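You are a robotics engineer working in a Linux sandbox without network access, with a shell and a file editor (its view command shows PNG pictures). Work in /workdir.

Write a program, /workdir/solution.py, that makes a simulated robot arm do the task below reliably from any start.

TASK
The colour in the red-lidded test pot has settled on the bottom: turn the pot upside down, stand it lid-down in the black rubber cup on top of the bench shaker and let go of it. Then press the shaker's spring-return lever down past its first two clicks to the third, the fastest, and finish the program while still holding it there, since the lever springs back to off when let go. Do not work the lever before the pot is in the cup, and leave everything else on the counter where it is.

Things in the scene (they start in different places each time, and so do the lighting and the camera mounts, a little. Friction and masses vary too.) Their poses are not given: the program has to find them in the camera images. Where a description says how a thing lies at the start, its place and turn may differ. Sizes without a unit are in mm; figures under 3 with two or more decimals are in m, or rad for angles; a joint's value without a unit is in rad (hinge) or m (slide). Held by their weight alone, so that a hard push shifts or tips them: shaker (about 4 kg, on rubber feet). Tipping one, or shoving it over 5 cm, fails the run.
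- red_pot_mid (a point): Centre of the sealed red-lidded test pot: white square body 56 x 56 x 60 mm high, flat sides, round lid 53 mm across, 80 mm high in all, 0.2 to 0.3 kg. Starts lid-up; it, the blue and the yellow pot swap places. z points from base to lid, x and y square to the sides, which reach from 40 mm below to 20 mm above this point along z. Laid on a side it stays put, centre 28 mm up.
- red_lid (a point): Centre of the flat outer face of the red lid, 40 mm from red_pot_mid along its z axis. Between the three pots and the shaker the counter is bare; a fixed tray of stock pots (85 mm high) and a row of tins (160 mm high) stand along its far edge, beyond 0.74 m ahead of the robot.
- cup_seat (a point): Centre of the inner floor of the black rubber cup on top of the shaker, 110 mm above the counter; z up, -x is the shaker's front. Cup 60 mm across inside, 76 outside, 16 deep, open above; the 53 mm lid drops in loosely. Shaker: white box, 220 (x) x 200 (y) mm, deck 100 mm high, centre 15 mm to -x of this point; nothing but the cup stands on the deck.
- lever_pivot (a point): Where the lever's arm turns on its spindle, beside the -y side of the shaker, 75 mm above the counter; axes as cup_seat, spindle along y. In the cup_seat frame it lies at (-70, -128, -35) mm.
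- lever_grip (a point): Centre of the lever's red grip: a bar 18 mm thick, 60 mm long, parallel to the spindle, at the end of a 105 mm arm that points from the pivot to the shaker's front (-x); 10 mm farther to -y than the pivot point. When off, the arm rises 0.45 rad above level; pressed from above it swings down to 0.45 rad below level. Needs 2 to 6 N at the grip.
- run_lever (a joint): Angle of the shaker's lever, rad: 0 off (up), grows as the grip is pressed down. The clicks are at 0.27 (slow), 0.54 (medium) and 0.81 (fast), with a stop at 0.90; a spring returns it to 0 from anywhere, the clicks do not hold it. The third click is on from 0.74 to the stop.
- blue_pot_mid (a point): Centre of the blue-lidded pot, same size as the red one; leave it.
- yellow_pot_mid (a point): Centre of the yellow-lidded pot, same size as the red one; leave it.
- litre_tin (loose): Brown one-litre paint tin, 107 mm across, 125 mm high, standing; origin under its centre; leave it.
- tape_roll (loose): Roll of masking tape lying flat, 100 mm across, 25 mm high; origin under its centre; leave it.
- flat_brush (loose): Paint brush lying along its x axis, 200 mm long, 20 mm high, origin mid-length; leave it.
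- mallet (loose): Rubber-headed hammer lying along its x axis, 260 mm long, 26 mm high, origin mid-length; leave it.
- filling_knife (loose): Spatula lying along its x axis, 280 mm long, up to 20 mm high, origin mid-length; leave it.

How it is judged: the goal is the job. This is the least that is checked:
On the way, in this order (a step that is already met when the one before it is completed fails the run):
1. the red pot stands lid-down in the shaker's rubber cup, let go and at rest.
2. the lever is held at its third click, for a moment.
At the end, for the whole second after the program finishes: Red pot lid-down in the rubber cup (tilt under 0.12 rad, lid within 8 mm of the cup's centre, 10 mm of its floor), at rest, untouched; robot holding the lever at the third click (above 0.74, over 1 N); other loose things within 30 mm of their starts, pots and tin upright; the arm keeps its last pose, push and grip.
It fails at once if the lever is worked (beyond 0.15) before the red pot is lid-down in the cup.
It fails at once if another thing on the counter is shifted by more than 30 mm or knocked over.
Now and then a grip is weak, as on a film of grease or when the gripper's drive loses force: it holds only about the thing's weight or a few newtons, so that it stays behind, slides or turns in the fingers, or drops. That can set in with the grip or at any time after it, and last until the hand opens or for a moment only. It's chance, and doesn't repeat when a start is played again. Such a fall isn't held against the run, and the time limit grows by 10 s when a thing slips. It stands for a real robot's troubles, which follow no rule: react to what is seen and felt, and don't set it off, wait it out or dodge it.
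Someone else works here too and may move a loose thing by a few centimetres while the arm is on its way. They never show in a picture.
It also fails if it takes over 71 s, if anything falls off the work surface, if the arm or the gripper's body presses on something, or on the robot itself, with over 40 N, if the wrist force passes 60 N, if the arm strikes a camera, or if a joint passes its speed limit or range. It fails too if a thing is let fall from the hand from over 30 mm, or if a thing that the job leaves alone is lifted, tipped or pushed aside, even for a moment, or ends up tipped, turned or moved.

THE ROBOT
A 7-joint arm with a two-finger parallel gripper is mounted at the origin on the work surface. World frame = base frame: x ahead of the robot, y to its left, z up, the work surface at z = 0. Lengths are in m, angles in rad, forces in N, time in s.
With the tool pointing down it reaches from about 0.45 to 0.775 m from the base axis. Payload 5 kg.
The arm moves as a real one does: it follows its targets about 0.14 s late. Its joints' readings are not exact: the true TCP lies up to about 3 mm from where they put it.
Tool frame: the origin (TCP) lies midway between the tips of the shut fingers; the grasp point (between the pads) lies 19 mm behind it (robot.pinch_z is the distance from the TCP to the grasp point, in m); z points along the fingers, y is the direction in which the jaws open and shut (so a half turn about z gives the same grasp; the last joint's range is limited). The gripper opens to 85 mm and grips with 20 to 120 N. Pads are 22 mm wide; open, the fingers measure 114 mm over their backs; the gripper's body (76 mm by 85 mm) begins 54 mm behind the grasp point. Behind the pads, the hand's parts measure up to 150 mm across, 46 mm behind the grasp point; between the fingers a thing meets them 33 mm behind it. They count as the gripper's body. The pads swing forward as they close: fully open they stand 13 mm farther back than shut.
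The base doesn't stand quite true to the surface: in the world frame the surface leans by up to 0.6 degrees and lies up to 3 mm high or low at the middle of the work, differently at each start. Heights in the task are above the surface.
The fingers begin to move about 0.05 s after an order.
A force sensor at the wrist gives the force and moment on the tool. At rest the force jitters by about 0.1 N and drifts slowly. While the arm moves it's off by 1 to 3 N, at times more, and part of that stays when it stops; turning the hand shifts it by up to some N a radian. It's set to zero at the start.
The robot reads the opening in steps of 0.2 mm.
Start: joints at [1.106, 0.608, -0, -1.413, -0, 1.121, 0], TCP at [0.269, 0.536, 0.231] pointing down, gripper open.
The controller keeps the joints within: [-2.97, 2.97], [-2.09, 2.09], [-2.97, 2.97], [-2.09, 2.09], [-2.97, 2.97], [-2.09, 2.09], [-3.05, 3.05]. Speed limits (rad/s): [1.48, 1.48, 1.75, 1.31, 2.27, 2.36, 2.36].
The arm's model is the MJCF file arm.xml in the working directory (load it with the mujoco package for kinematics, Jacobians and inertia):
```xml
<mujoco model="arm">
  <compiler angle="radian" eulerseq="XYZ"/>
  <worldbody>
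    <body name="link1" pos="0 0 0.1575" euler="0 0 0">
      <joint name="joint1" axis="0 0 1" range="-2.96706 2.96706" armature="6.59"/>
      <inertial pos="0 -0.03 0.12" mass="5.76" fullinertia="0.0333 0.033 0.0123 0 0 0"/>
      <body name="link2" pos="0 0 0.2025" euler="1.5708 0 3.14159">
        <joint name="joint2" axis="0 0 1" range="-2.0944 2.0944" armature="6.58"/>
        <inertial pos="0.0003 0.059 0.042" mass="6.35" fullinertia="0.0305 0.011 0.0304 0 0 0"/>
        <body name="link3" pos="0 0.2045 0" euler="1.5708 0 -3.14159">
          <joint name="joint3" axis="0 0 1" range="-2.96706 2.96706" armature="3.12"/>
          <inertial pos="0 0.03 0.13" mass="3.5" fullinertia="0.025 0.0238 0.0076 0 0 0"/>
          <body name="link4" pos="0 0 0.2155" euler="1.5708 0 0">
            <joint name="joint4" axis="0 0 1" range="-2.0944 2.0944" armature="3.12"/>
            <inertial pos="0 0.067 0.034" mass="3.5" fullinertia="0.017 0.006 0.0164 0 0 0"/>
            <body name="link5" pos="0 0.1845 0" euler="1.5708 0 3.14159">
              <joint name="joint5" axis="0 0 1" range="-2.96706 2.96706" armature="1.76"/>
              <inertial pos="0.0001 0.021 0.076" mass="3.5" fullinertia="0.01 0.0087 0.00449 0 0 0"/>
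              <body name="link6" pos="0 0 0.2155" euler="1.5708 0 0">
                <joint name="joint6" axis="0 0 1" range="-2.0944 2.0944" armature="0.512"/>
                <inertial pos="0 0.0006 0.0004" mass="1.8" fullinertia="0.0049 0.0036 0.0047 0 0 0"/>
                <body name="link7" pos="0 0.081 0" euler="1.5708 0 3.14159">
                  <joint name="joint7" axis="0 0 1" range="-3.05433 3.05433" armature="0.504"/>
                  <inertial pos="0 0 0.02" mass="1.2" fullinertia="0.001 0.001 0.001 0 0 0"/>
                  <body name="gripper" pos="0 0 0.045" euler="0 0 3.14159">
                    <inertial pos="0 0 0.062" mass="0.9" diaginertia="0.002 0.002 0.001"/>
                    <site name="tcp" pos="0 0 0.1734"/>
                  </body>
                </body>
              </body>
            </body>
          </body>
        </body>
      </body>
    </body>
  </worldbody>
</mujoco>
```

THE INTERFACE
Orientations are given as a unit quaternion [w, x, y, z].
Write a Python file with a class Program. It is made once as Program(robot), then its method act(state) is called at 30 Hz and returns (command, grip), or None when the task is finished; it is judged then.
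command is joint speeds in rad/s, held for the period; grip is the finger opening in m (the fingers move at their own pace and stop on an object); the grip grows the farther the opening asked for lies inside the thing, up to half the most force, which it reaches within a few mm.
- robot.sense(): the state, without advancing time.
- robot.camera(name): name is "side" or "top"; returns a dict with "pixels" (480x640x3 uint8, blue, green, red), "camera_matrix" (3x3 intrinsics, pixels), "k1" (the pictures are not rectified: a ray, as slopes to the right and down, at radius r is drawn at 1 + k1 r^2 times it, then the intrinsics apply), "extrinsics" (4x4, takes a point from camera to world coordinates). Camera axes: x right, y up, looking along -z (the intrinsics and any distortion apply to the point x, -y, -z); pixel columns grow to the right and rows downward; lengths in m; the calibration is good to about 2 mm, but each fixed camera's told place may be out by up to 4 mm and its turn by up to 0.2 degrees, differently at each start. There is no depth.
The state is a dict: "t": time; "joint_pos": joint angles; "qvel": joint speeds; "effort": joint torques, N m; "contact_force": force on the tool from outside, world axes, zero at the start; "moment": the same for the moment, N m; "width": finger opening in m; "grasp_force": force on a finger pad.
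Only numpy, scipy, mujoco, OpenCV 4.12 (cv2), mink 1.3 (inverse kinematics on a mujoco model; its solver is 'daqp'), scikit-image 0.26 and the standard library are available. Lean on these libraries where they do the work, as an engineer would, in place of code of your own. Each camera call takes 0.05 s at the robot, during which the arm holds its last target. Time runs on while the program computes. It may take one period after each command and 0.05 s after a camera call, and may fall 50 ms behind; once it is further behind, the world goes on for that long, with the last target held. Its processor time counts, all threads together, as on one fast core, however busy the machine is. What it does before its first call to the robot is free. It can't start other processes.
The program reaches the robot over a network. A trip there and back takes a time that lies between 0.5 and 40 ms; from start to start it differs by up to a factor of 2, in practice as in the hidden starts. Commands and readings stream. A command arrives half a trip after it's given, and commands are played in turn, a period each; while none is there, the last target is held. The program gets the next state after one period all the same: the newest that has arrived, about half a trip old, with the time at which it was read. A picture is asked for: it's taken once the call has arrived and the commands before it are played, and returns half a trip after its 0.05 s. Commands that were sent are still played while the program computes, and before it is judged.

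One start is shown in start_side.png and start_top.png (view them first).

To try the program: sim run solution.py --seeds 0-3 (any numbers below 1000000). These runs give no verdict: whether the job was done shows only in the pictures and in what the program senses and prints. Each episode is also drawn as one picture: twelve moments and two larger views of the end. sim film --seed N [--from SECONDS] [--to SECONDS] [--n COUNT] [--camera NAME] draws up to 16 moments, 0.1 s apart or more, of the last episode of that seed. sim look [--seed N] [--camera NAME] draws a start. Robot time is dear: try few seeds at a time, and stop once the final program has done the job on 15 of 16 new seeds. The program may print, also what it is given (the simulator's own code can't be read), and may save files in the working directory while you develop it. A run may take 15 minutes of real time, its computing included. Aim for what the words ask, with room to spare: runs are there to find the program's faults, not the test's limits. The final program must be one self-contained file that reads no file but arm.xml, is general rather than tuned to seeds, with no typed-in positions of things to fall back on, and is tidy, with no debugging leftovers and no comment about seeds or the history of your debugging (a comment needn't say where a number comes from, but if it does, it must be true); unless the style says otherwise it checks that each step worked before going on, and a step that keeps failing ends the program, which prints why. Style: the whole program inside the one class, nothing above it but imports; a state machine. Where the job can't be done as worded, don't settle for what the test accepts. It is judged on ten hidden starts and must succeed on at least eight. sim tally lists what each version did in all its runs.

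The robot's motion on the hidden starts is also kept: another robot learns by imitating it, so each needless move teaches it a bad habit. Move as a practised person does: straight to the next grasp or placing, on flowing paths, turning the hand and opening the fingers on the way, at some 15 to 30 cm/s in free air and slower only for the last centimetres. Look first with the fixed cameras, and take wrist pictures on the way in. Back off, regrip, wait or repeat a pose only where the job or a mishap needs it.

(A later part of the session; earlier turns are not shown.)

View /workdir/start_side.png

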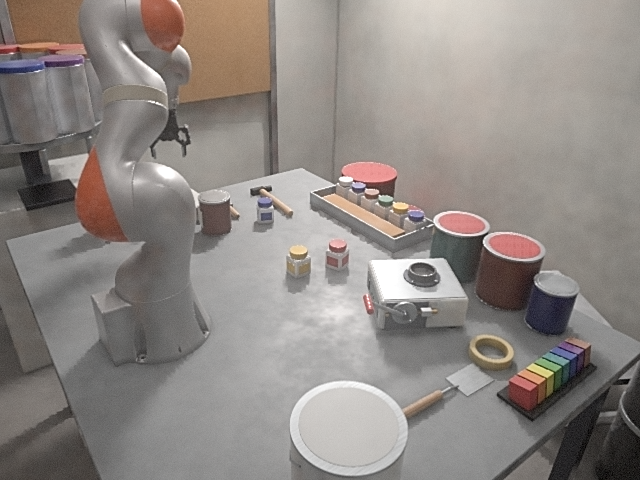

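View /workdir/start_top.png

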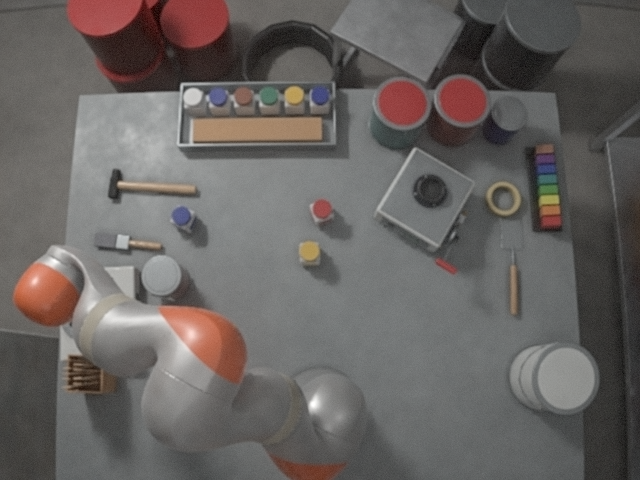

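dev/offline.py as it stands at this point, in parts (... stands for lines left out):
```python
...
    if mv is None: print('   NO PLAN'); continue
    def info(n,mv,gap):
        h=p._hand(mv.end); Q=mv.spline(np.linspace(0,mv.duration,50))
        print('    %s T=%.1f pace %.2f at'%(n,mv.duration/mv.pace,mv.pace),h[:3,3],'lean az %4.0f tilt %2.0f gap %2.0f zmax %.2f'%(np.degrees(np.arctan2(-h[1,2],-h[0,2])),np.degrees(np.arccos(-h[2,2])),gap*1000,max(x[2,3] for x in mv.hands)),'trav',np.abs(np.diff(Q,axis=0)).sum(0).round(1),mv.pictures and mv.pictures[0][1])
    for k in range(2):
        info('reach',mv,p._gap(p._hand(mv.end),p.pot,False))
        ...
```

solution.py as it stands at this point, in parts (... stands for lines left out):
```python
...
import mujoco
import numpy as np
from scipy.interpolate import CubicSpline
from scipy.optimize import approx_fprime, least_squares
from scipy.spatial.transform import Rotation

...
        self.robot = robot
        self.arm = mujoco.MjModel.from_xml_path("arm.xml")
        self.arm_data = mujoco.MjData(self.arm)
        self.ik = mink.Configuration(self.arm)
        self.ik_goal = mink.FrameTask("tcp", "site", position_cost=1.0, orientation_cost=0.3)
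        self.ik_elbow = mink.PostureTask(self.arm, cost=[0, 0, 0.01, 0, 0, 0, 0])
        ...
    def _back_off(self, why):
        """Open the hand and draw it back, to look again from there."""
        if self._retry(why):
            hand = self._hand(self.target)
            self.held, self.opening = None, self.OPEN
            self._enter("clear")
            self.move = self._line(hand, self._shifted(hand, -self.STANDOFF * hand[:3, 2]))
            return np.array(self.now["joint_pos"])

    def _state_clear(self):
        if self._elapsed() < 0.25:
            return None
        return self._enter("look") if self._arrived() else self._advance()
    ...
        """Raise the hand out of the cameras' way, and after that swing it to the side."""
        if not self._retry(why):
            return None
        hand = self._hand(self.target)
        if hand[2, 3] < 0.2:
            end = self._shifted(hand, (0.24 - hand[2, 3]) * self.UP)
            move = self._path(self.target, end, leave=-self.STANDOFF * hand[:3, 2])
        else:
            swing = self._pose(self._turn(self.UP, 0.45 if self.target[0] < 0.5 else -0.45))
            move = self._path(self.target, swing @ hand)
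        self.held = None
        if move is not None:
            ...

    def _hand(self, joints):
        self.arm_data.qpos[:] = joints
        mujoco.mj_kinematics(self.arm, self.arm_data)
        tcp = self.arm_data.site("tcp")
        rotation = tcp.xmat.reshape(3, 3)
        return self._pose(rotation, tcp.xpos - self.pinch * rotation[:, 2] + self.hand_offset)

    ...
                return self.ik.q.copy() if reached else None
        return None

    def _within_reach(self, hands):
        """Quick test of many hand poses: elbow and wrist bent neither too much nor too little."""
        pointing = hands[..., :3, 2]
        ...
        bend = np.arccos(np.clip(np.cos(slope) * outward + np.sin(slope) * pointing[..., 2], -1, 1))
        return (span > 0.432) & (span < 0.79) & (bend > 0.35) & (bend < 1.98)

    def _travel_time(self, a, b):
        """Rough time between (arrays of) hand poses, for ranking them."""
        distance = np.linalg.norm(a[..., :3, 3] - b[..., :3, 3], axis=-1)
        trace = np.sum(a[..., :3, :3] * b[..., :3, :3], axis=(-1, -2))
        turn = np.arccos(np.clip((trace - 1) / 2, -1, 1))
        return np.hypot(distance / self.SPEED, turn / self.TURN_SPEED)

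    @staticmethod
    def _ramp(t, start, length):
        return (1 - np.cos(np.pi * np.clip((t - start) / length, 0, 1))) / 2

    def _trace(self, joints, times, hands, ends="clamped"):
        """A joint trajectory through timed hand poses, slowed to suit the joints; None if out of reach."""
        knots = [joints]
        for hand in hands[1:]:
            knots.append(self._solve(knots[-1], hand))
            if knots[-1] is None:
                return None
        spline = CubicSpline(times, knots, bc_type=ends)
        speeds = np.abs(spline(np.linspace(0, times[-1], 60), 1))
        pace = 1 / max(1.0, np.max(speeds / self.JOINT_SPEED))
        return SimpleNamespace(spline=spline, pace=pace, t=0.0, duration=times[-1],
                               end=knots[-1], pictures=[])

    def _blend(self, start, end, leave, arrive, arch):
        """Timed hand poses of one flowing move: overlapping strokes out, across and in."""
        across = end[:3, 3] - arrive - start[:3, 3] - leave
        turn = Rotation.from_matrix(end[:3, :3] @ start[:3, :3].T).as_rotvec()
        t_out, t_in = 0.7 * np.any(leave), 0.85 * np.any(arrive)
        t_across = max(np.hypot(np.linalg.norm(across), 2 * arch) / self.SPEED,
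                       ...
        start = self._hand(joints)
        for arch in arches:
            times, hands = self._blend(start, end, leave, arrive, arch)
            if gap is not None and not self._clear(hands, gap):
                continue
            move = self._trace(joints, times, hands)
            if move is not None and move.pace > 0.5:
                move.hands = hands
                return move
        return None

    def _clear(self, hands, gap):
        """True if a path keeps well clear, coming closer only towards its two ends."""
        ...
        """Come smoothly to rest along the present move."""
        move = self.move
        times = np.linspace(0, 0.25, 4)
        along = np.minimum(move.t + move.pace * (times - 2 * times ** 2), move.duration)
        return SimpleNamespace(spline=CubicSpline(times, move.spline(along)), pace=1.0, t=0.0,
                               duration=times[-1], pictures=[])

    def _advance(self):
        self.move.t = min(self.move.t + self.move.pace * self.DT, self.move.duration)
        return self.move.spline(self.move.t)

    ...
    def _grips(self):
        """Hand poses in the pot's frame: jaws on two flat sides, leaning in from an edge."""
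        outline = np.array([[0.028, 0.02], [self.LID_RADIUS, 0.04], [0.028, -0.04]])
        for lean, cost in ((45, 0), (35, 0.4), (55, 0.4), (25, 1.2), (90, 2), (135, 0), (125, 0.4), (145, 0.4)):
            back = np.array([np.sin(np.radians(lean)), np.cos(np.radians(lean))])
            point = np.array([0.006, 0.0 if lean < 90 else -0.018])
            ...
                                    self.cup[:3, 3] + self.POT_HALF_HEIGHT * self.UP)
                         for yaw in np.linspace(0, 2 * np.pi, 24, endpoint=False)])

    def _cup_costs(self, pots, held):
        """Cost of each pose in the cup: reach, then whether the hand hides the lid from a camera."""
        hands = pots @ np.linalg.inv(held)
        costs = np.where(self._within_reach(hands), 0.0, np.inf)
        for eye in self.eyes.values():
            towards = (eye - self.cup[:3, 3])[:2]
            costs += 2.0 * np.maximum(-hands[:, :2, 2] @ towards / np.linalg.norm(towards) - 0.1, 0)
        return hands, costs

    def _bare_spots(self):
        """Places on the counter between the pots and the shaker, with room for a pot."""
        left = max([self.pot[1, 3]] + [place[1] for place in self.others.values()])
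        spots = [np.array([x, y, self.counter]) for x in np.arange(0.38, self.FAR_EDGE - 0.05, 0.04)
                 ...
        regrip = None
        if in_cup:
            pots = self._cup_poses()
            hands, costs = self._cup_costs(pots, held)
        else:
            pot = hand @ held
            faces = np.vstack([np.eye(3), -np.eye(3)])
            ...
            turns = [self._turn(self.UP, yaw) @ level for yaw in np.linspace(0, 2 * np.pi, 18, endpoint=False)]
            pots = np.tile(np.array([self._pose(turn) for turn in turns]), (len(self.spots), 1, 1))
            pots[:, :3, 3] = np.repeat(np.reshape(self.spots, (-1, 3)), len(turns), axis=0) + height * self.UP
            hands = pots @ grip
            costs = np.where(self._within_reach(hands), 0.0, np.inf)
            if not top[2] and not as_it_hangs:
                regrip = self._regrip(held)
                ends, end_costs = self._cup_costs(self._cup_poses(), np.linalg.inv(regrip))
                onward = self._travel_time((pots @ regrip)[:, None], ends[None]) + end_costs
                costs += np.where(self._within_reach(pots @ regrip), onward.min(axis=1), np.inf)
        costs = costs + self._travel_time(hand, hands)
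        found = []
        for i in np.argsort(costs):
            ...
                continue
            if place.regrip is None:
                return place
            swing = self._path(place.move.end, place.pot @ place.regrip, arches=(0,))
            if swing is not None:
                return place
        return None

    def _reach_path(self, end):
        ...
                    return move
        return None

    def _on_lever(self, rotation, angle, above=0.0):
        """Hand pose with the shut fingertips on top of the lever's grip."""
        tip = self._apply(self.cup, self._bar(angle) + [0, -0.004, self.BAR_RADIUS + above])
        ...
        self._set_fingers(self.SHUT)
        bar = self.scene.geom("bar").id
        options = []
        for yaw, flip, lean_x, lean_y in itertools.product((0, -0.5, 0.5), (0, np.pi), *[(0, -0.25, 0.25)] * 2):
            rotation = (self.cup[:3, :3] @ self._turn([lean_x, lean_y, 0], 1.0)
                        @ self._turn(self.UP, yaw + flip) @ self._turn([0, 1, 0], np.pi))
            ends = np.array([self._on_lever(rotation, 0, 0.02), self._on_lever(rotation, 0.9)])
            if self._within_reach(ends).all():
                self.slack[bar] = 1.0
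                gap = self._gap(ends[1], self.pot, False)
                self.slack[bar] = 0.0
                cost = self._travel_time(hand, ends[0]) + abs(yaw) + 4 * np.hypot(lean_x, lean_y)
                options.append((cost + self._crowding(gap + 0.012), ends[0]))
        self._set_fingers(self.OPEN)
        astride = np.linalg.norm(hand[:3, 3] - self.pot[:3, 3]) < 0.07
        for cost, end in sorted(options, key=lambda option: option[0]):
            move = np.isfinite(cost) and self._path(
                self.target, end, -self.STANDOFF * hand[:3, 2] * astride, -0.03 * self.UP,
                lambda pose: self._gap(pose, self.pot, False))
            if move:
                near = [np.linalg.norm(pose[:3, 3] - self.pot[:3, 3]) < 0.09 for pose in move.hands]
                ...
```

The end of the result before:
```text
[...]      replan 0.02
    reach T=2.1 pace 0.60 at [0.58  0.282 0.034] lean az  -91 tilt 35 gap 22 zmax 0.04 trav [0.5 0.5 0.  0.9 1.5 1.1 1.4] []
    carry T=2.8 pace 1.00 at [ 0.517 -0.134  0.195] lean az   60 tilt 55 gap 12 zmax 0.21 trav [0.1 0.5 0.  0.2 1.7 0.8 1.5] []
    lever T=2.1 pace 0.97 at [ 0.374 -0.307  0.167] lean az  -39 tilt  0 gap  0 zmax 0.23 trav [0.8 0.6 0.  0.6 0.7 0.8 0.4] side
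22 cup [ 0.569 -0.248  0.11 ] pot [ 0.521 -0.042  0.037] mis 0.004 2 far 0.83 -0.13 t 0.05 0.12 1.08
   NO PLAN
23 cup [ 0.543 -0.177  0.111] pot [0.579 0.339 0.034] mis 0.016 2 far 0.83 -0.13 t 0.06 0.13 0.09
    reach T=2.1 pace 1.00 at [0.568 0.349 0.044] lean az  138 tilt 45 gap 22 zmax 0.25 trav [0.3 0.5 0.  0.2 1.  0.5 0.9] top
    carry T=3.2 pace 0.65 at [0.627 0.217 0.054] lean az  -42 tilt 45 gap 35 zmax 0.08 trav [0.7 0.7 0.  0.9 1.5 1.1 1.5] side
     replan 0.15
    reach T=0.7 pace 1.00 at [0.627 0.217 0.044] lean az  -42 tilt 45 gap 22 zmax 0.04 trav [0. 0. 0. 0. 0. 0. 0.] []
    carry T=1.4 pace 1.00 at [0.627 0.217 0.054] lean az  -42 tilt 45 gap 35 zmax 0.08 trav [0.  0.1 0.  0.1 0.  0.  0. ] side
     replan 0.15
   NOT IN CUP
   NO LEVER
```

```bash
cd /workdir; cat > dev/ed.py <<'E'
import re
def sub(old,new,f='/workdir/solution.py'):
    s=open(f).read(); assert s.count(old)==1,(s.count(old),old); open(f,'w').write(s.replace(old,new))
def meth(name,new,f='/workdir/solution.py'):
    s=open(f).read()
    m=re.search(r'(    @staticmethod\n)?    def '+name+r'\(.*?\n(?=\n    (def |@|# ---)|\Z)',s,re.S); assert m,name
    new=new.strip('\n')
    if new: s=s[:m.start()]+new+'\n'+s[m.end():]
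    else: s=s[:m.start()]+s[m.end()+1:]
    open(f,'w').write(s)
E
cat > dev/e1.py <<'E'
from ed import *
meth('_within_reach','''
    def _stance(self, hands):
        """For ranking many hand poses at once: grasp points, rotations, elbow-up joints and cost.

        The cost is infinite out of reach, and rises as the wrist nears its singular, straight pose.
        """
        wrist = hands[..., :3, 3] - self.WRIST_TO_GRASP * hands[..., :3, 2] - self.SHOULDER
        span, a, b = np.linalg.norm(wrist, axis=-1), self.UPPER_ARM, self.FOREARM
        base = np.arctan2(wrist[..., 1], wrist[..., 0])
        shoulder = np.arccos(wrist[..., 2] / span) - np.arccos(np.clip((span ** 2 + a * a - b * b) / (2 * span * a), -1, 1))
        elbow = -np.arccos(np.clip((span ** 2 - a * a - b * b) / (2 * a * b), -1, 1))
        forearm = Rotation.from_euler("ZY", np.stack([base, shoulder - elbow], axis=-1).reshape(-1, 2))
        tool = forearm.inv().as_matrix().reshape(hands[..., :3, :3].shape) @ hands[..., :3, :3] @ self.tool_at_zero.T
        roll = np.arctan2(tool[..., 1, 2], tool[..., 0, 2])
        bend = np.arccos(np.clip(tool[..., 2, 2], -1, 1))
        spin = np.arctan2(tool[..., 2, 1], -tool[..., 2, 0])
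        joints = np.stack([base, shoulder, 0 * base, elbow, roll, bend, spin], axis=-1)
        reachable = (span < 0.79) & (bend > 0.25) & np.all(np.abs(joints) < self.arm.jnt_range[:, 1] - 0.07, axis=-1)
        return SimpleNamespace(point=hands[..., :3, 3], rotation=hands[..., :3, :3], joints=joints,
                               cost=np.where(reachable, 3 * np.maximum(0.6 - bend, 0), np.inf))
''')
meth('_travel_time','''
    def _travel_time(self, a, b):
        """Rough time from one stance to another, plus the cost of the second."""
        distance = np.linalg.norm(a.point - b.point, axis=-1)
        turn = np.arccos(np.clip((np.sum(a.rotation * b.rotation, axis=(-1, -2)) - 1) / 2, -1, 1))
        joints = np.linalg.norm((a.joints - b.joints) / self.JOINT_SPEED, axis=-1)
        return 0.5 * np.hypot(distance / self.SPEED, turn / self.TURN_SPEED) + joints + b.cost
''')
meth('_trace','''
    def _trace(self, joints, times, hands, ends="clamped"):
        """A joint trajectory through timed hand poses, slowed where a joint needs it; None if out of reach."""
        knots = [joints]
        for hand in hands[1:]:
            knots.append(self._solve(knots[-1], hand))
            if knots[-1] is None:
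                return None
        steps = np.diff(times)
        stretch = np.maximum(np.max(np.abs(np.diff(knots, axis=0)) / self.JOINT_SPEED, axis=1) / steps, 1)
        if stretch.max() > 3.5:
            return None
        stretch = uniform_filter1d(maximum_filter1d(stretch, 3), 3)
        times = np.concatenate([[0], np.cumsum(steps * stretch)])
        return SimpleNamespace(spline=CubicSpline(times, knots, bc_type=ends), t=0.0, duration=times[-1],
                               end=knots[-1], hands=hands, pictures=[])
''')
sub('from scipy.optimize','from scipy.ndimage import maximum_filter1d, uniform_filter1d\nfrom scipy.optimize')
sub('''            if move is not None and move.pace > 0.5:
                move.hands = hands
                return move
        return None
''','''            return self._trace(joints, times, hands)
        return None
''')
sub('''            if gap is not None and not self._clear(hands, gap):
                continue
            move = self._trace(joints, times, hands)
            return self._trace''','''            if gap is None or self._clear(hands, gap):
                return self._trace''')
sub('move.t + move.pace * (times - 2 * times ** 2)','move.t + times - 2 * times ** 2')
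sub('''pace=1.0, t=0.0,
                               duration''','t=0.0, duration')
sub('self.move.pace * self.DT','self.DT')
sub('''        self.ik = mink''','''        mujoco.mj_kinematics(self.arm, self.arm_data)
        self.tool_at_zero = self.arm_data.site("tcp").xmat.reshape(3, 3).copy()
        self.ik = mink''')
sub('((45, 0), (35, 0.4), (55, 0.4), (25, 1.2), (90, 2), (135, 0), (125, 0.4), (145, 0.4))','((45, 0), (35, 1), (55, 1), (25, 2), (90, 3), (135, 0), (125, 1), (145, 1))')
meth('_cup_costs','''
    def _cup_costs(self, hands):
        """Cost of hand poses at the cup: hiding the lid from a camera, and the way on to the lever."""
        above = [self._on_lever(self._lever_rotation(flip), 0, 0.02) for flip in (0, np.pi)]
        lever = self._stance(np.array(above)[:, None])
        lever.cost = 0.0
        costs = self._travel_time(self._stance(hands), lever).min(axis=0)
        for eye in self.eyes.values():
            towards = (eye - self.cup[:3, 3])[:2]
            costs += 3.0 * np.maximum(-hands[:, :2, 2] @ towards / np.linalg.norm(towards) - 0.1, 0)
        return costs
''')
sub('''            hands, costs = self._cup_costs(pots, held)
''','''            hands = pots @ grip
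            costs = self._cup_costs(hands)
''')
sub('''            costs = np.where(self._within_reach(hands), 0.0, np.inf)
            if not top[2] and not as_it_hangs:
                regrip = self._regrip(held)
                ends, end_costs = self._cup_costs(self._cup_poses(), np.linalg.inv(regrip))
                onward = self._travel_time((pots @ regrip)[:, None], ends[None]) + end_costs
                costs += np.where(self._within_reach(pots @ regrip), onward.min(axis=1), np.inf)
        costs = costs + self._travel_time(hand, hands)
''','''            costs = 0.0
            if not top[2] and not as_it_hangs:
                regrip = self._regrip(held)
                ends = self._cup_poses() @ regrip
                swung = self._stance((pots @ regrip)[:, None])
                onward = self._travel_time(swung, self._stance(ends)) + self._cup_costs(ends)
                costs = self._travel_time(self._stance(hands[:, None]), swung)[:, 0] + onward.min(axis=1)
        costs = costs + self._travel_time(self._stance(hand), self._stance(hands))
''')
sub('''            swing = self._path(place.move.end, place.pot @ place.regrip, arches=(0,))
            if swing is not None:
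                return place
''','''            swing = self._path(place.move.end, place.pot @ place.regrip, arches=(0,),
                               gap=lambda hand: self._gap(hand, place.pot, False))
            if swing is not None and self._plan_place(swing.end, np.linalg.inv(place.regrip), True):
                return place
''')
sub('''        hand = self._hand(self.target)
        options = []
        for grip, cost in self.grips:
            end, held = self.pot @ grip, np.linalg.inv(grip)
            if -end[2, 2] < np.cos(self.MAX_LEAN + 0.1) or abs(end[2, 1]) > 0.6 or not self._within_reach(end):
                continue
            cost += self._travel_time(hand, end) + self._crowding(self._gap(end, self.pot, False))
''','''        start = self._stance(self._hand(self.target))
        options = []
        for grip, cost in self.grips:
            end, held = self.pot @ grip, np.linalg.inv(grip)
            if -end[2, 2] < np.cos(self.MAX_LEAN + 0.1) or abs(end[2, 1]) > 0.6:
                continue
            cost += self._travel_time(start, self._stance(end)) + self._crowding(self._gap(end, self.pot, False))
''')
sub('''    def _on_lever(''','''    def _lever_rotation(self, yaw, lean=(0, 0)):
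        """The hand pointing down, its jaws along the lever's grip at a yaw of nought."""
        return self.cup[:3, :3] @ self._turn([*lean, 0], 1.0) @ self._turn(self.UP, yaw) @ self._turn([0, 1, 0], np.pi)

    def _on_lever(''')
sub('''        for yaw, flip, lean_x, lean_y in itertools.product((0, -0.5, 0.5), (0, np.pi), *[(0, -0.25, 0.25)] * 2):
            rotation = (self.cup[:3, :3] @ self._turn([lean_x, lean_y, 0], 1.0)
                        @ self._turn(self.UP, yaw + flip) @ self._turn([0, 1, 0], np.pi))
            ends = np.array([self._on_lever(rotation, 0, 0.02), self._on_lever(rotation, 0.9)])
            if self._within_reach(ends).all():
                self.slack[bar] = 1.0
                gap = self._gap(ends[1], self.pot, False)
                self.slack[bar] = 0.0
                cost = self._travel_time(hand, ends[0]) + abs(yaw) + 4 * np.hypot(lean_x, lean_y)
                options.append((cost + self._crowding(gap + 0.012), ends[0]))
''','''        self.slack[bar] = 1.0
        start = self._stance(hand)
        for yaw, flip, *lean in itertools.product((0, -0.5, 0.5), (0, np.pi), *[(0, -0.25, 0.25)] * 2):
            rotation = self._lever_rotation(yaw + flip, lean)
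            ends = np.array([self._on_lever(rotation, 0, 0.02), self._on_lever(rotation, 0.9)])
            cost = self._travel_time(start, self._stance(ends)).max() + abs(yaw) + 6 * np.hypot(*lean)
            options.append((cost + self._crowding(self._gap(ends[1], self.pot, False) + 0.005), ends[0]))
        self.slack[bar] = 0.0
''')
sub('''self.target, end, -self.STANDOFF * hand[:3, 2] * astride, -0.03 * self.UP,
                lambda pose: self._gap(pose, self.pot, False))''','''self.target, end, -self.STANDOFF * hand[:3, 2] * astride, -0.03 * self.UP,
                lambda pose: self._gap(pose, self.pot, False))''')
sub('''T=%.1f pace %.2f at'%(n,mv.duration/mv.pace,mv.pace)''','''T=%.1f v %.2f at'%(n,mv.duration,np.max(np.abs(mv.spline(np.linspace(0,mv.duration,80),1))/p.JOINT_SPEED*.7))''','/workdir/dev/offline.py')
E
cd dev; python e1.py; cd ..; OMP_NUM_THREADS=1 python dev/offline.py | grep -v replan | cut -c1-150
```

View /workdir/dev/o1.png

```text
0 cup [ 0.541 -0.226  0.109] pot [0.593 0.147 0.04 ] mis 0.005 2 far 0.83 -0.13 t 0.07 0.14 0.17
    reach T=3.2 v 0.72 at [0.608 0.145 0.052] lean az   -4 tilt 35 gap 22 zmax 0.25 trav [0.9 0.9 0.  1.3 0.1 1.  0.3] side
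    carry T=2.8 v 0.70 at [0.623 0.105 0.052] lean az   76 tilt 55 gap 32 zmax 0.09 trav [0.3 0.6 0.  0.8 0.8 0.9 2.2] top
    reach T=1.9 v 0.72 at [0.615 0.076 0.034] lean az -104 tilt 35 gap 22 zmax 0.04 trav [0.6 0.6 0.  0.8 1.6 1.1 1.5] []
    carry T=2.4 v 0.71 at [ 0.544 -0.221  0.196] lean az   60 tilt 55 gap 12 zmax 0.21 trav [0.1 0.5 0.  0.3 1.7 0.8 1.4] []
    lever T=2.3 v 0.70 at [ 0.36  -0.359  0.167] lean az -139 tilt 20 gap  0 zmax 0.26 trav [1.  0.6 0.  0.6 1.3 0.7 0.6] side
1 cup [ 0.538 -0.256  0.108] pot [ 0.511 -0.005  0.037] mis 0.016 2 far 0.74 -0.13 t 0.07 0.13 0.12
    reach T=3.5 v 0.54 at [ 0.526 -0.005  0.046] lean az   -1 tilt 45 gap 22 zmax 0.25 trav [1.1 0.7 0.  1.  0.2 0.9 0.2] side
    carry T=2.8 v 0.71 at [0.619 0.153 0.051] lean az   99 tilt 45 gap 35 zmax 0.11 trav [0.6 0.7 0.  0.7 0.8 0.9 2.3] side
    reach T=1.7 v 0.71 at [0.623 0.125 0.033] lean az  -81 tilt 45 gap 22 zmax 0.04 trav [0.6 0.4 0.  0.4 1.6 0.8 1.6] []
    carry T=2.6 v 0.58 at [ 0.541 -0.25   0.195] lean az   60 tilt 45 gap 12 zmax 0.21 trav [0.1 0.6 0.  0.2 1.6 0.4 1.5] []
    lever T=2.0 v 0.71 at [ 0.414 -0.442  0.166] lean az -120 tilt 20 gap  0 zmax 0.21 trav [0.9 0.3 0.  0.2 1.1 0.4 0.6] side
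2 cup [ 0.58  -0.308  0.11 ] pot [0.658 0.033 0.042] mis 0.004 2 far 0.83 -0.13 t 0.05 0.14 0.19
    reach T=3.8 v 0.71 at [0.647 0.022 0.051] lean az -135 tilt 45 gap 22 zmax 0.25 trav [1.3 0.7 0.  0.9 1.6 1.1 2.4] side
    carry T=2.9 v 0.71 at [0.621 0.021 0.053] lean az   85 tilt 45 gap 35 zmax 0.09 trav [0.6 0.5 0.  0.6 2.3 1.  1.7] side
    reach T=1.6 v 0.71 at [ 0.618 -0.006  0.035] lean az  -95 tilt 35 gap 22 zmax 0.04 trav [0.6 0.3 0.  0.3 1.5 0.7 1.5] []
    carry T=2.3 v 0.70 at [ 0.584 -0.302  0.197] lean az   60 tilt 55 gap 12 zmax 0.21 trav [0.1 0.5 0.  0.4 1.6 0.6 1.3] []
    lever T=2.6 v 0.70 at [ 0.358 -0.334  0.168] lean az -169 tilt 20 gap  0 zmax 0.31 trav [0.9 0.8 0.  1.  1.4 1.1 0.8] side
3 cup [ 0.626 -0.266  0.11 ] pot [0.502 0.365 0.035] mis 0.012 2 far 0.83 -0.13 t 0.06 0.14 0.20
    reach T=2.0 v 0.50 at [0.515 0.358 0.044] lean az  -29 tilt 45 gap 22 zmax 0.25 trav [0.7 0.7 0.  0.6 0.6 0.5 0.7] side
    carry T=2.4 v 0.71 at [0.537 0.302 0.053] lean az  111 tilt 45 gap 23 zmax 0.08 trav [0.4 0.6 0.  0.6 1.3 0.8 1.7] side
    reach T=1.7 v 0.72 at [0.547 0.276 0.034] lean az  -69 tilt 45 gap 22 zmax 0.04 trav [0.7 0.4 0.  0.4 1.6 0.9 1.7] []
    carry T=3.3 v 0.43 at [ 0.629 -0.26   0.196] lean az   60 tilt 45 gap 12 zmax 0.21 trav [0.3 0.6 0.  0.6 1.6 0.5 1.4] []
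   NO LEVER
4 cup [ 0.605 -0.226  0.111] pot [0.561 0.154 0.04 ] mis 0.007 2 far 0.82 -0.13 t 0.06 0.13 0.11
    reach T=2.7 v 0.34 at [0.565 0.168 0.049] lean az   78 tilt 45 gap 22 zmax 0.25 trav [0.6 0.6 0.  0.6 0.5 0.6 0.6] top
    carry T=3.3 v 0.70 at [0.576 0.182 0.054] lean az  118 tilt 45 gap 29 zmax 0.09 trav [0.1 0.4 0.  0.5 0.5 0.6 3. ] side
    reach T=1.6 v 0.71 at [0.588 0.158 0.035] lean az  -62 tilt 35 gap 22 zmax 0.04 trav [0.6 0.3 0.  0.3 1.5 0.8 1.6] []
    carry T=2.5 v 0.57 at [ 0.609 -0.22   0.197] lean az   60 tilt 55 gap 12 zmax 0.21 trav [0.1 0.6 0.  0.4 1.4 0.5 1.5] []
    lever T=2.1 v 0.71 at [ 0.451 -0.388  0.168] lean az -130 tilt 20 gap  0 zmax 0.26 trav [0.9 0.6 0.  0.6 1.2 0.7 0.5] side
5 cup [ 0.516 -0.255  0.11 ] pot [0.566 0.227 0.044] mis 0.010 2 far 0.83 -0.13 t 0.05 0.14 0.10
    reach T=2.4 v 0.47 at [0.567 0.242 0.053] lean az   83 tilt 45 gap 22 zmax 0.25 trav [0.5 0.7 0.  0.8 0.5 0.7 0.7] top
    carry T=3.4 v 0.70 at [0.618 0.153 0.053] lean az  103 tilt 45 gap 35 zmax 0.09 trav [0.1 0.3 0.  0.4 0.3 0.4 3. ] side
    reach T=1.5 v 0.71 at [0.624 0.127 0.035] lean az  -77 tilt 35 gap 22 zmax 0.04 trav [0.6 0.3 0.  0.3 1.5 0.7 1.5] []
    carry T=2.7 v 0.55 at [ 0.52  -0.25   0.196] lean az   60 tilt 55 gap 12 zmax 0.21 trav [0.1 0.5 0.  0.2 1.5 0.4 1.5] []
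    lever T=2.4 v 0.70 at [ 0.307 -0.335  0.167] lean az -155 tilt 20 gap  0 zmax 0.31 trav [1.  0.8 0.  0.7 1.4 0.9 0.6] side
6 cup [ 0.541 -0.261  0.111] pot [0.625 0.289 0.04 ] mis 0.015 2 far 0.83 -0.13 t 0.06 0.14 0.43
    reach T=2.6 v 0.70 at [0.612 0.296 0.049] lean az  151 tilt 45 gap 22 zmax 0.25 trav [0.4 0.5 0.  0.5 1.3 0.6 2.3] side
    carry T=3.4 v 0.70 at [0.622 0.298 0.054] lean az  111 tilt 45 gap 35 zmax 0.09 trav [0.1 0.4 0.  0.6 0.7 0.7 3.2] side
    reach T=1.4 v 0.71 at [0.632 0.272 0.036] lean az  -69 tilt 35 gap 22 zmax 0.04 trav [0.5 0.3 0.  0.3 1.4 0.6 1.2] []
    carry T=3.3 v 0.40 at [ 0.544 -0.255  0.198] lean az   60 tilt 55 gap 12 zmax 0.22 trav [0.3 0.6 0.  0.3 1.5 0.4 1.3] []
    lever T=2.1 v 0.70 at [ 0.404 -0.438  0.168] lean az -124 tilt 20 gap  0 zmax 0.23 trav [0.9 0.5 0.  0.2 1.2 0.4 0.6] side
7 cup [ 0.575 -0.251  0.111] pot [0.518 0.457 0.044] mis 0.007 2 far 0.83 -0.13 t 0.06 0.14 0.18
    reach T=2.7 v 0.39 at [0.522 0.442 0.053] lean az  -76 tilt 45 gap 22 zmax 0.25 trav [0.8 0.5 0.  0.2 1.1 0.4 0.9] top
    carry T=2.5 v 0.71 at [0.535 0.277 0.054] lean az  124 tilt 45 gap 35 zmax 0.09 trav [0.4 0.4 0.  0.1 2.  0.5 1.5] side
    reach T=1.8 v 0.72 at [0.55  0.254 0.035] lean az  -56 tilt 45 gap 22 zmax 0.04 trav [0.7 0.4 0.  0.4 1.6 0.9 1.7] []
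    carry T=3.2 v 0.42 at [ 0.578 -0.245  0.197] lean az   60 tilt 45 gap 12 zmax 0.22 trav [0.2 0.6 0.  0.4 1.4 0.3 1.5] []
    lever T=2.1 v 0.70 at [ 0.399 -0.389  0.168] lean az -138 tilt 20 gap  0 zmax 0.24 trav [0.9 0.5 0.  0.5 1.2 0.6 0.4] side
8 cup [ 0.554 -0.141  0.109] pot [0.632 0.032 0.036] mis 0.007 2 far 0.82 -0.13 t 0.05 0.14 0.47
    reach T=3.3 v 0.62 at [0.635 0.047 0.045] lean az   78 tilt 45 gap 22 zmax 0.25 trav [0.8 0.7 0.  1.  0.7 0.7 2.4] top
    carry T=2.3 v 0.71 at [0.621 0.13  0.052] lean az  -82 tilt 45 gap 35 zmax 0.08 trav [0.4 0.5 0.  0.4 1.5 0.7 1.6] side
    reach T=1.9 v 0.71 at [0.617 0.157 0.033] lean az   98 tilt 55 gap 22 zmax 0.04 trav [0.7 0.5 0.  0.5 1.7 1.  1.6] []
    carry T=2.7 v 0.71 at [ 0.559 -0.146  0.196] lean az  -45 tilt 35 gap 12 zmax 0.21 trav [1.  0.9 0.  1.  1.1 1.2 2. ] []
   NO LEVER
9 cup [ 0.581 -0.169  0.11 ] pot [0.482 0.042 0.038] mis 0.005 2 far 0.83 -0.13 t 0.06 0.13 0.37
    reach T=2.9 v 0.26 at [0.483 0.056 0.044] lean az   87 tilt 55 gap 22 zmax 0.25 trav [0.6 0.5 0.  0.2 0.8 0.4 0.5] top
    carry T=2.7 v 0.73 at [0.46  0.065 0.052] lean az  -93 tilt 35 gap 25 zmax 0.08 trav [0.7 0.6 0.  0.4 1.7 1.  2.1] side
    reach T=2.0 v 0.72 at [0.461 0.089 0.034] lean az   87 tilt 35 gap 22 zmax 0.04 trav [0.7 0.3 0.  0.3 1.6 0.8 2. ] []
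    carry T=3.5 v 0.70 at [ 0.581 -0.162  0.196] lean az   90 tilt 55 gap 12 zmax 0.22 trav [0.4 0.5 0.  0.4 0.5 0.4 2.9] []
    lever T=2.6 v 0.62 at [ 0.386 -0.278  0.167] lean az -147 tilt 20 gap  0 zmax 0.26 trav [1.  0.6 0.  0.4 1.6 0.6 0.5] side
10 cup [ 0.548 -0.287  0.111] pot [0.669 0.087 0.041] mis 0.008 2 far 0.83 -0.13 t 0.05 0.14 0.41
    reach T=3.1 v 0.65 at [0.664 0.101 0.05 ] lean az  108 tilt 45 gap 22 zmax 0.25 trav [0.7 0.6 0.  0.7 0.9 0.6 2.2] top
    carry T=3.4 v 0.70 at [0.62  0.042 0.054] lean az   88 tilt 45 gap 35 zmax 0.09 trav [0.1 0.2 0.  0.2 0.2 0.2 3. ] side
    reach T=1.6 v 0.71 at [0.619 0.015 0.035] lean az  -92 tilt 35 gap 22 zmax 0.04 trav [0.6 0.3 0.  0.3 1.5 0.7 1.5] []
    carry T=2.3 v 0.71 at [ 0.552 -0.281  0.197] lean az   60 tilt 55 gap 12 zmax 0.21 trav [0.1 0.5 0.  0.2 1.6 0.5 1.4] []
    lever T=2.3 v 0.70 at [ 0.362 -0.41   0.168] lean az -142 tilt 20 gap  0 zmax 0.26 trav [1.  0.6 0.  0.5 1.3 0.7 0.5] side
11 cup [ 0.584 -0.085  0.11 ] pot [0.485 0.06  0.039] mis 0.007 2 far 0.82 -0.13 t 0.06 0.12 0.12
    reach T=2.8 v 0.25 at [0.483 0.075 0.048] lean az   98 tilt 45 gap 22 zmax 0.25 trav [0.6 0.4 0.  0.3 0.8 0.2 0.6] top
    carry T=3.5 v 0.70 at [0.456 0.203 0.054] lean az  118 tilt 45 gap 34 zmax 0.09 trav [0.3 0.3 0.  0.2 0.2 0.3 3.1] side
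    reach T=2.0 v 0.73 at [0.469 0.179 0.035] lean az  -62 tilt 35 gap 22 zmax 0.04 trav [0.7 0.4 0.  0.3 1.6 0.9 2. ] []
    carry T=2.3 v 0.71 at [ 0.585 -0.078  0.197] lean az   75 tilt 55 gap 12 zmax 0.21 trav [0.2 0.6 0.  0.4 1.5 0.6 1.7] []
    lever T=2.2 v 0.71 at [ 0.471 -0.278  0.168] lean az -116 tilt 20 gap  0 zmax 0.26 trav [1.  0.6 0.  0.4 1.2 0.6 0.5] side
12 cup [ 0.584 -0.109  0.111] pot [0.493 0.069 0.037] mis 0.009 2 far 0.83 -0.13 t 0.06 0.14 0.25
    reach T=2.8 v 0.26 at [0.497 0.083 0.046] lean az   76 tilt 45 gap 20 zmax 0.25 trav [0.6 0.5 0.  0.2 0.6 0.4 0.6] top
    carry T=3.4 v 0.70 at [0.456 0.179 0.054] lean az  116 tilt 45 gap 32 zmax 0.09 trav [0.3 0.4 0.  0.4 0.4 0.5 3.1] side
    reach T=2.0 v 0.73 at [0.468 0.154 0.035] lean az  -64 tilt 35 gap 22 zmax 0.04 trav [0.8 0.4 0.  0.3 1.6 0.9 2. ] []
    carry T=2.3 v 0.71 at [ 0.585 -0.103  0.197] lean az   75 tilt 55 gap 12 zmax 0.21 trav [0.2 0.6 0.  0.4 1.5 0.6 1.7] []
    lever T=2.3 v 0.70 at [ 0.414 -0.255  0.168] lean az -135 tilt 20 gap  0 zmax 0.26 trav [1.  0.7 0.  0.7 1.3 0.8 0.6] side
13 cup [ 0.609 -0.232  0.109] pot [0.537 0.205 0.04 ] mis 0.004 2 far 0.83 -0.13 t 0.05 0.12 0.35
    reach T=2.4 v 0.32 at [0.537 0.22  0.049] lean az   92 tilt 45 gap 22 zmax 0.25 trav [0.4 0.6 0.  0.4 0.6 0.5 0.7] top
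    carry T=3.5 v 0.70 at [0.497 0.096 0.052] lean az  112 tilt 45 gap 35 zmax 0.09 trav [0.1 0.4 0.  0.6 0.4 0.5 3.2] side
    reach T=2.0 v 0.73 at [0.507 0.071 0.034] lean az  -68 tilt 35 gap 22 zmax 0.04 trav [0.7 0.4 0.  0.3 1.6 0.9 2. ] []
    carry T=2.3 v 0.70 at [ 0.61  -0.226  0.196] lean az   75 tilt 55 gap 12 zmax 0.21 trav [0.1 0.6 0.  0.4 1.6 0.4 1.6] []
    lever T=2.5 v 0.61 at [ 0.413 -0.34   0.167] lean az -147 tilt 20 gap  0 zmax 0.26 trav [0.9 0.6 0.  0.6 1.4 0.7 0.5] side
14 cup [ 0.592 -0.107  0.11 ] pot [0.627 0.197 0.037] mis 0.007 2 far 0.83 -0.13 t 0.05 0.14 0.15
    reach T=2.7 v 0.44 at [0.627 0.212 0.046] lean az   91 tilt 45 gap 22 zmax 0.25 trav [0.5 0.7 0.  0.8 0.6 0.6 0.8] top
    carry T=2.3 v 0.71 at [0.63  0.189 0.053] lean az  -69 tilt 45 gap 35 zmax 0.09 trav [0.6 0.6 0.  0.6 1.4 0.8 1.5] side
    reach T=1.5 v 0.71 at [0.62  0.214 0.034] lean az  111 tilt 35 gap 22 zmax 0.04 trav [0.6 0.3 0.  0.3 1.4 0.7 1.4] []
    carry T=2.5 v 0.70 at [ 0.595 -0.113  0.196] lean az  -60 tilt 55 gap 12 zmax 0.22 trav [1.  0.9 0.  0.9 1.3 1.1 1.5] []
    lever T=2.8 v 0.71 at [ 0.526 -0.315  0.167] lean az  168 tilt 20 gap  0 zmax 0.20 trav [0.3 0.9 0.3 1.4 0.6 1.6 1.1] side
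15 cup [ 0.55  -0.245  0.108] pot [0.632 0.233 0.041] mis 0.010 2 far 0.82 -0.13 t 0.06 0.12 0.09
    reach T=3.0 v 0.51 at [0.635 0.218 0.05 ] lean az  -76 tilt 45 gap 22 zmax 0.25 trav [1.2 0.6 0.  0.4 0.8 0.3 0.9] top
    carry T=2.3 v 0.71 at [0.618 0.164 0.051] lean az  104 tilt 45 gap 35 zmax 0.09 trav [0.5 0.5 0.  0.3 1.6 0.6 1.4] side
    reach T=1.7 v 0.71 at [0.624 0.137 0.033] lean az  -76 tilt 45 gap 22 zmax 0.04 trav [0.6 0.4 0.  0.4 1.6 0.8 1.5] []
    carry T=2.6 v 0.57 at [ 0.553 -0.239  0.195] lean az   60 tilt 45 gap 12 zmax 0.21 trav [0.1 0.6 0.  0.2 1.5 0.4 1.5] []
   NO LEVER
16 cup [ 0.556 -0.059  0.111] pot [0.429 0.437 0.037] mis 0.010 2 far 0.83 -0.13 t 0.05 0.12 0.07
    reach T=2.1 v 0.71 at [0.442 0.443 0.049] lean az   26 tilt 35 gap 22 zmax 0.25 trav [0.4 0.9 0.  1.2 0.2 0.9 0.3] side
    carry T=2.6 v 0.70 at [0.533 0.47  0.054] lean az  126 tilt 55 gap 35 zmax 0.12 trav [0.3 0.7 0.  0.8 1.  0.8 2. ] side
    reach T=1.6 v 0.71 at [0.551 0.446 0.036] lean az  -54 tilt 35 gap 22 zmax 0.04 trav [0.6 0.5 0.  0.5 1.5 0.8 1.2] []
    carry T=3.2 v 0.42 at [ 0.558 -0.053  0.198] lean az   75 tilt 55 gap 12 zmax 0.22 trav [0.2 0.6 0.  0.4 1.4 0.4 1.4] []
    lever T=2.3 v 0.70 at [ 0.414 -0.233  0.169] lean az -125 tilt 20 gap  0 zmax 0.26 trav [1.  0.7 0.  0.6 1.3 0.8 0.6] side
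17 cup [ 0.538 -0.312  0.11 ] pot [0.431 0.354 0.042] mis 0.011 2 far 0.82 -0.13 t 0.05 0.13 0.08
    reach T=2.0 v 0.72 at [0.446 0.358 0.051] lean az   12 tilt 45 gap 22 zmax 0.25 trav [0.6 0.8 0.  1.  0.2 0.9 0.3] side
    carry T=2.7 v 0.71 at [0.62  0.177 0.053] lean az   92 tilt 45 gap 35 zmax 0.09 trav [0.1 0.5 0.  0.6 0.9 0.7 2.1] side
    reach T=1.5 v 0.71 at [0.621 0.15  0.034] lean az  -88 tilt 35 gap 22 zmax 0.04 trav [0.6 0.4 0.  0.4 1.5 0.8 1.4] []
    carry T=3.0 v 0.50 at [ 0.541 -0.306  0.196] lean az   60 tilt 55 gap 12 zmax 0.21 trav [0.1 0.5 0.  0.2 1.7 0.5 1.3] []
   NO LEVER
18 cup [ 0.57  -0.234  0.111] pot [0.438 0.274 0.043] mis 0.009 2 far 0.83 -0.13 t 0.06 0.13 0.08
    reach T=2.3 v 0.48 at [0.452 0.269 0.052] lean az  -18 tilt 45 gap 22 zmax 0.25 trav [0.8 0.6 0.  0.4 0.4 0.6 0.5] side
    carry T=2.5 v 0.71 at [0.618 0.215 0.054] lean az  102 tilt 45 gap 35 zmax 0.09 trav [0.3 0.5 0.  0.5 1.2 0.7 1.9] side
    reach T=1.7 v 0.71 at [0.624 0.188 0.036] lean az  -78 tilt 45 gap 22 zmax 0.04 trav [0.6 0.4 0.  0.4 1.6 0.8 1.5] []
    carry T=2.8 v 0.53 at [ 0.573 -0.228  0.198] lean az   60 tilt 45 gap 12 zmax 0.22 trav [0.1 0.6 0.  0.3 1.6 0.4 1.4] []
    lever T=2.1 v 0.70 at [ 0.403 -0.383  0.168] lean az -134 tilt 20 gap  0 zmax 0.24 trav [0.9 0.5 0.  0.5 1.1 0.6 0.4] side
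19 cup [ 0.508 -0.281  0.109] pot [0.444 0.09  0.041] mis 0.008 2 far 0.83 -0.13 t 0.06 0.13 0.14
    reach T=3.0 v 0.47 at [0.459 0.086 0.05 ] lean az  -14 tilt 45 gap 22 zmax 0.25 trav [1.1 0.5 0.  0.6 0.2 0.6 0.2] side
    carry T=2.8 v 0.72 at [0.498 0.048 0.053] lean az  106 tilt 45 gap 35 zmax 0.09 trav [0.4 0.6 0.  0.6 1.2 1.  2.4] side
    reach T=2.2 v 0.74 at [0.505 0.021 0.034] lean az  -74 tilt 45 gap 22 zmax 0.04 trav [0.8 0.5 0.  0.4 1.7 1.1 2.1] []
    carry T=2.3 v 0.70 at [ 0.512 -0.275  0.196] lean az   60 tilt 45 gap 12 zmax 0.21 trav [0.1 0.6 0.  0.3 1.5 0.4 1.8] []
    lever T=2.3 v 0.69 at [ 0.297 -0.355  0.167] lean az -157 tilt 20 gap  0 zmax 0.24 trav [1.  0.6 0.  0.6 1.3 0.7 0.6] side
20 cup [ 0.569 -0.203  0.111] pot [ 0.613 -0.026  0.038] mis 0.004 2 far 0.83 -0.13 t 0.05 0.12 0.30
    reach T=3.4 v 0.26 at [ 0.612 -0.011  0.047] lean az   93 tilt 45 gap 21 zmax 0.25 trav [0.8 0.5 0.  0.2 0.9 0.3 0.8] top
    carry T=3.4 v 0.70 at [0.617 0.165 0.054] lean az  113 tilt 45 gap 35 zmax 0.09 trav [0.3 0.2 0.  0.2 0.2 0.2 3.1] side
    reach T=1.5 v 0.72 at [0.627 0.14  0.035] lean az  -67 tilt 35 gap 22 zmax 0.04 trav [0.6 0.3 0.  0.3 1.5 0.7 1.5] []
    carry T=2.5 v 0.60 at [ 0.572 -0.197  0.197] lean az   60 tilt 55 gap 12 zmax 0.21 trav [0.1 0.5 0.  0.3 1.4 0.5 1.5] []
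   NO LEVER
21 cup [ 0.514 -0.14   0.109] pot [0.632 0.308 0.032] mis 0.007 2 far 0.83 -0.13 t 0.05 0.13 0.15
    reach T=3.1 v 0.71 at [0.626 0.294 0.041] lean az -111 tilt 45 gap 22 zmax 0.25 trav [1.  0.6 0.  0.7 1.5 1.  2.3] top
    carry T=2.8 v 0.71 at [0.577 0.309 0.052] lean az  109 tilt 45 gap 35 zmax 0.08 trav [0.6 0.5 0.  0.6 2.2 1.  1.5] side
    reach T=1.7 v 0.72 at [0.586 0.282 0.034] lean az  -71 tilt 45 gap 22 zmax 0.04 trav [0.6 0.4 0.  0.4 1.6 0.8 1.5] []
    carry T=2.8 v 0.54 at [ 0.517 -0.134  0.196] lean az   60 tilt 45 gap 12 zmax 0.21 trav [0.1 0.6 0.  0.3 1.5 0.5 1.6] []
    lever T=2.1 v 0.70 at [ 0.37  -0.312  0.166] lean az -126 tilt 20 gap  0 zmax 0.24 trav [1.  0.5 0.  0.5 1.1 0.6 0.7] side
22 cup [ 0.569 -0.248  0.11 ] pot [ 0.521 -0.042  0.037] mis 0.004 2 far 0.83 -0.13 t 0.05 0.11 0.14
    reach T=3.4 v 0.31 at [ 0.529 -0.029  0.046] lean az   61 tilt 45 gap 22 zmax 0.25 trav [0.9 0.5 0.  0.5 0.6 0.4 0.6] top
    carry T=3.3 v 0.70 at [0.538 0.081 0.053] lean az  101 tilt 45 gap 35 zmax 0.09 trav [0.3 0.4 0.  0.4 0.4 0.5 3.1] side
    reach T=1.8 v 0.72 at [0.543 0.054 0.035] lean az  -79 tilt 35 gap 22 zmax 0.04 trav [0.7 0.3 0.  0.3 1.6 0.8 1.8] []
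    carry T=2.3 v 0.70 at [ 0.572 -0.242  0.197] lean az   60 tilt 55 gap 12 zmax 0.21 trav [0.1 0.6 0.  0.4 1.5 0.6 1.6] []
    lever T=2.2 v 0.71 at [ 0.407 -0.402  0.168] lean az -132 tilt 20 gap  0 zmax 0.26 trav [0.9 0.6 0.  0.5 1.2 0.6 0.5] side
23 cup [ 0.543 -0.177  0.111] pot [0.579 0.339 0.034] mis 0.016 2 far 0.83 -0.13 t 0.06 0.13 0.14
    reach T=2.5 v 0.47 at [0.59  0.33  0.046] lean az  -42 tilt 35 gap 22 zmax 0.25 trav [0.9 0.7 0.  0.7 0.5 0.5 0.9] top
    carry T=2.3 v 0.72 at [0.618 0.235 0.053] lean az   98 tilt 55 gap 35 zmax 0.09 trav [0.4 0.6 0.  0.5 1.3 0.7 1.5] side
    reach T=1.8 v 0.71 at [0.623 0.205 0.035] lean az  -82 tilt 45 gap 22 zmax 0.04 trav [0.7 0.5 0.  0.6 1.7 1.  1.5] []
    carry T=2.6 v 0.60 at [ 0.546 -0.171  0.197] lean az   60 tilt 45 gap 12 zmax 0.21 trav [0.1 0.5 0.  0.2 1.6 0.5 1.5] []
   NO LEVER
```

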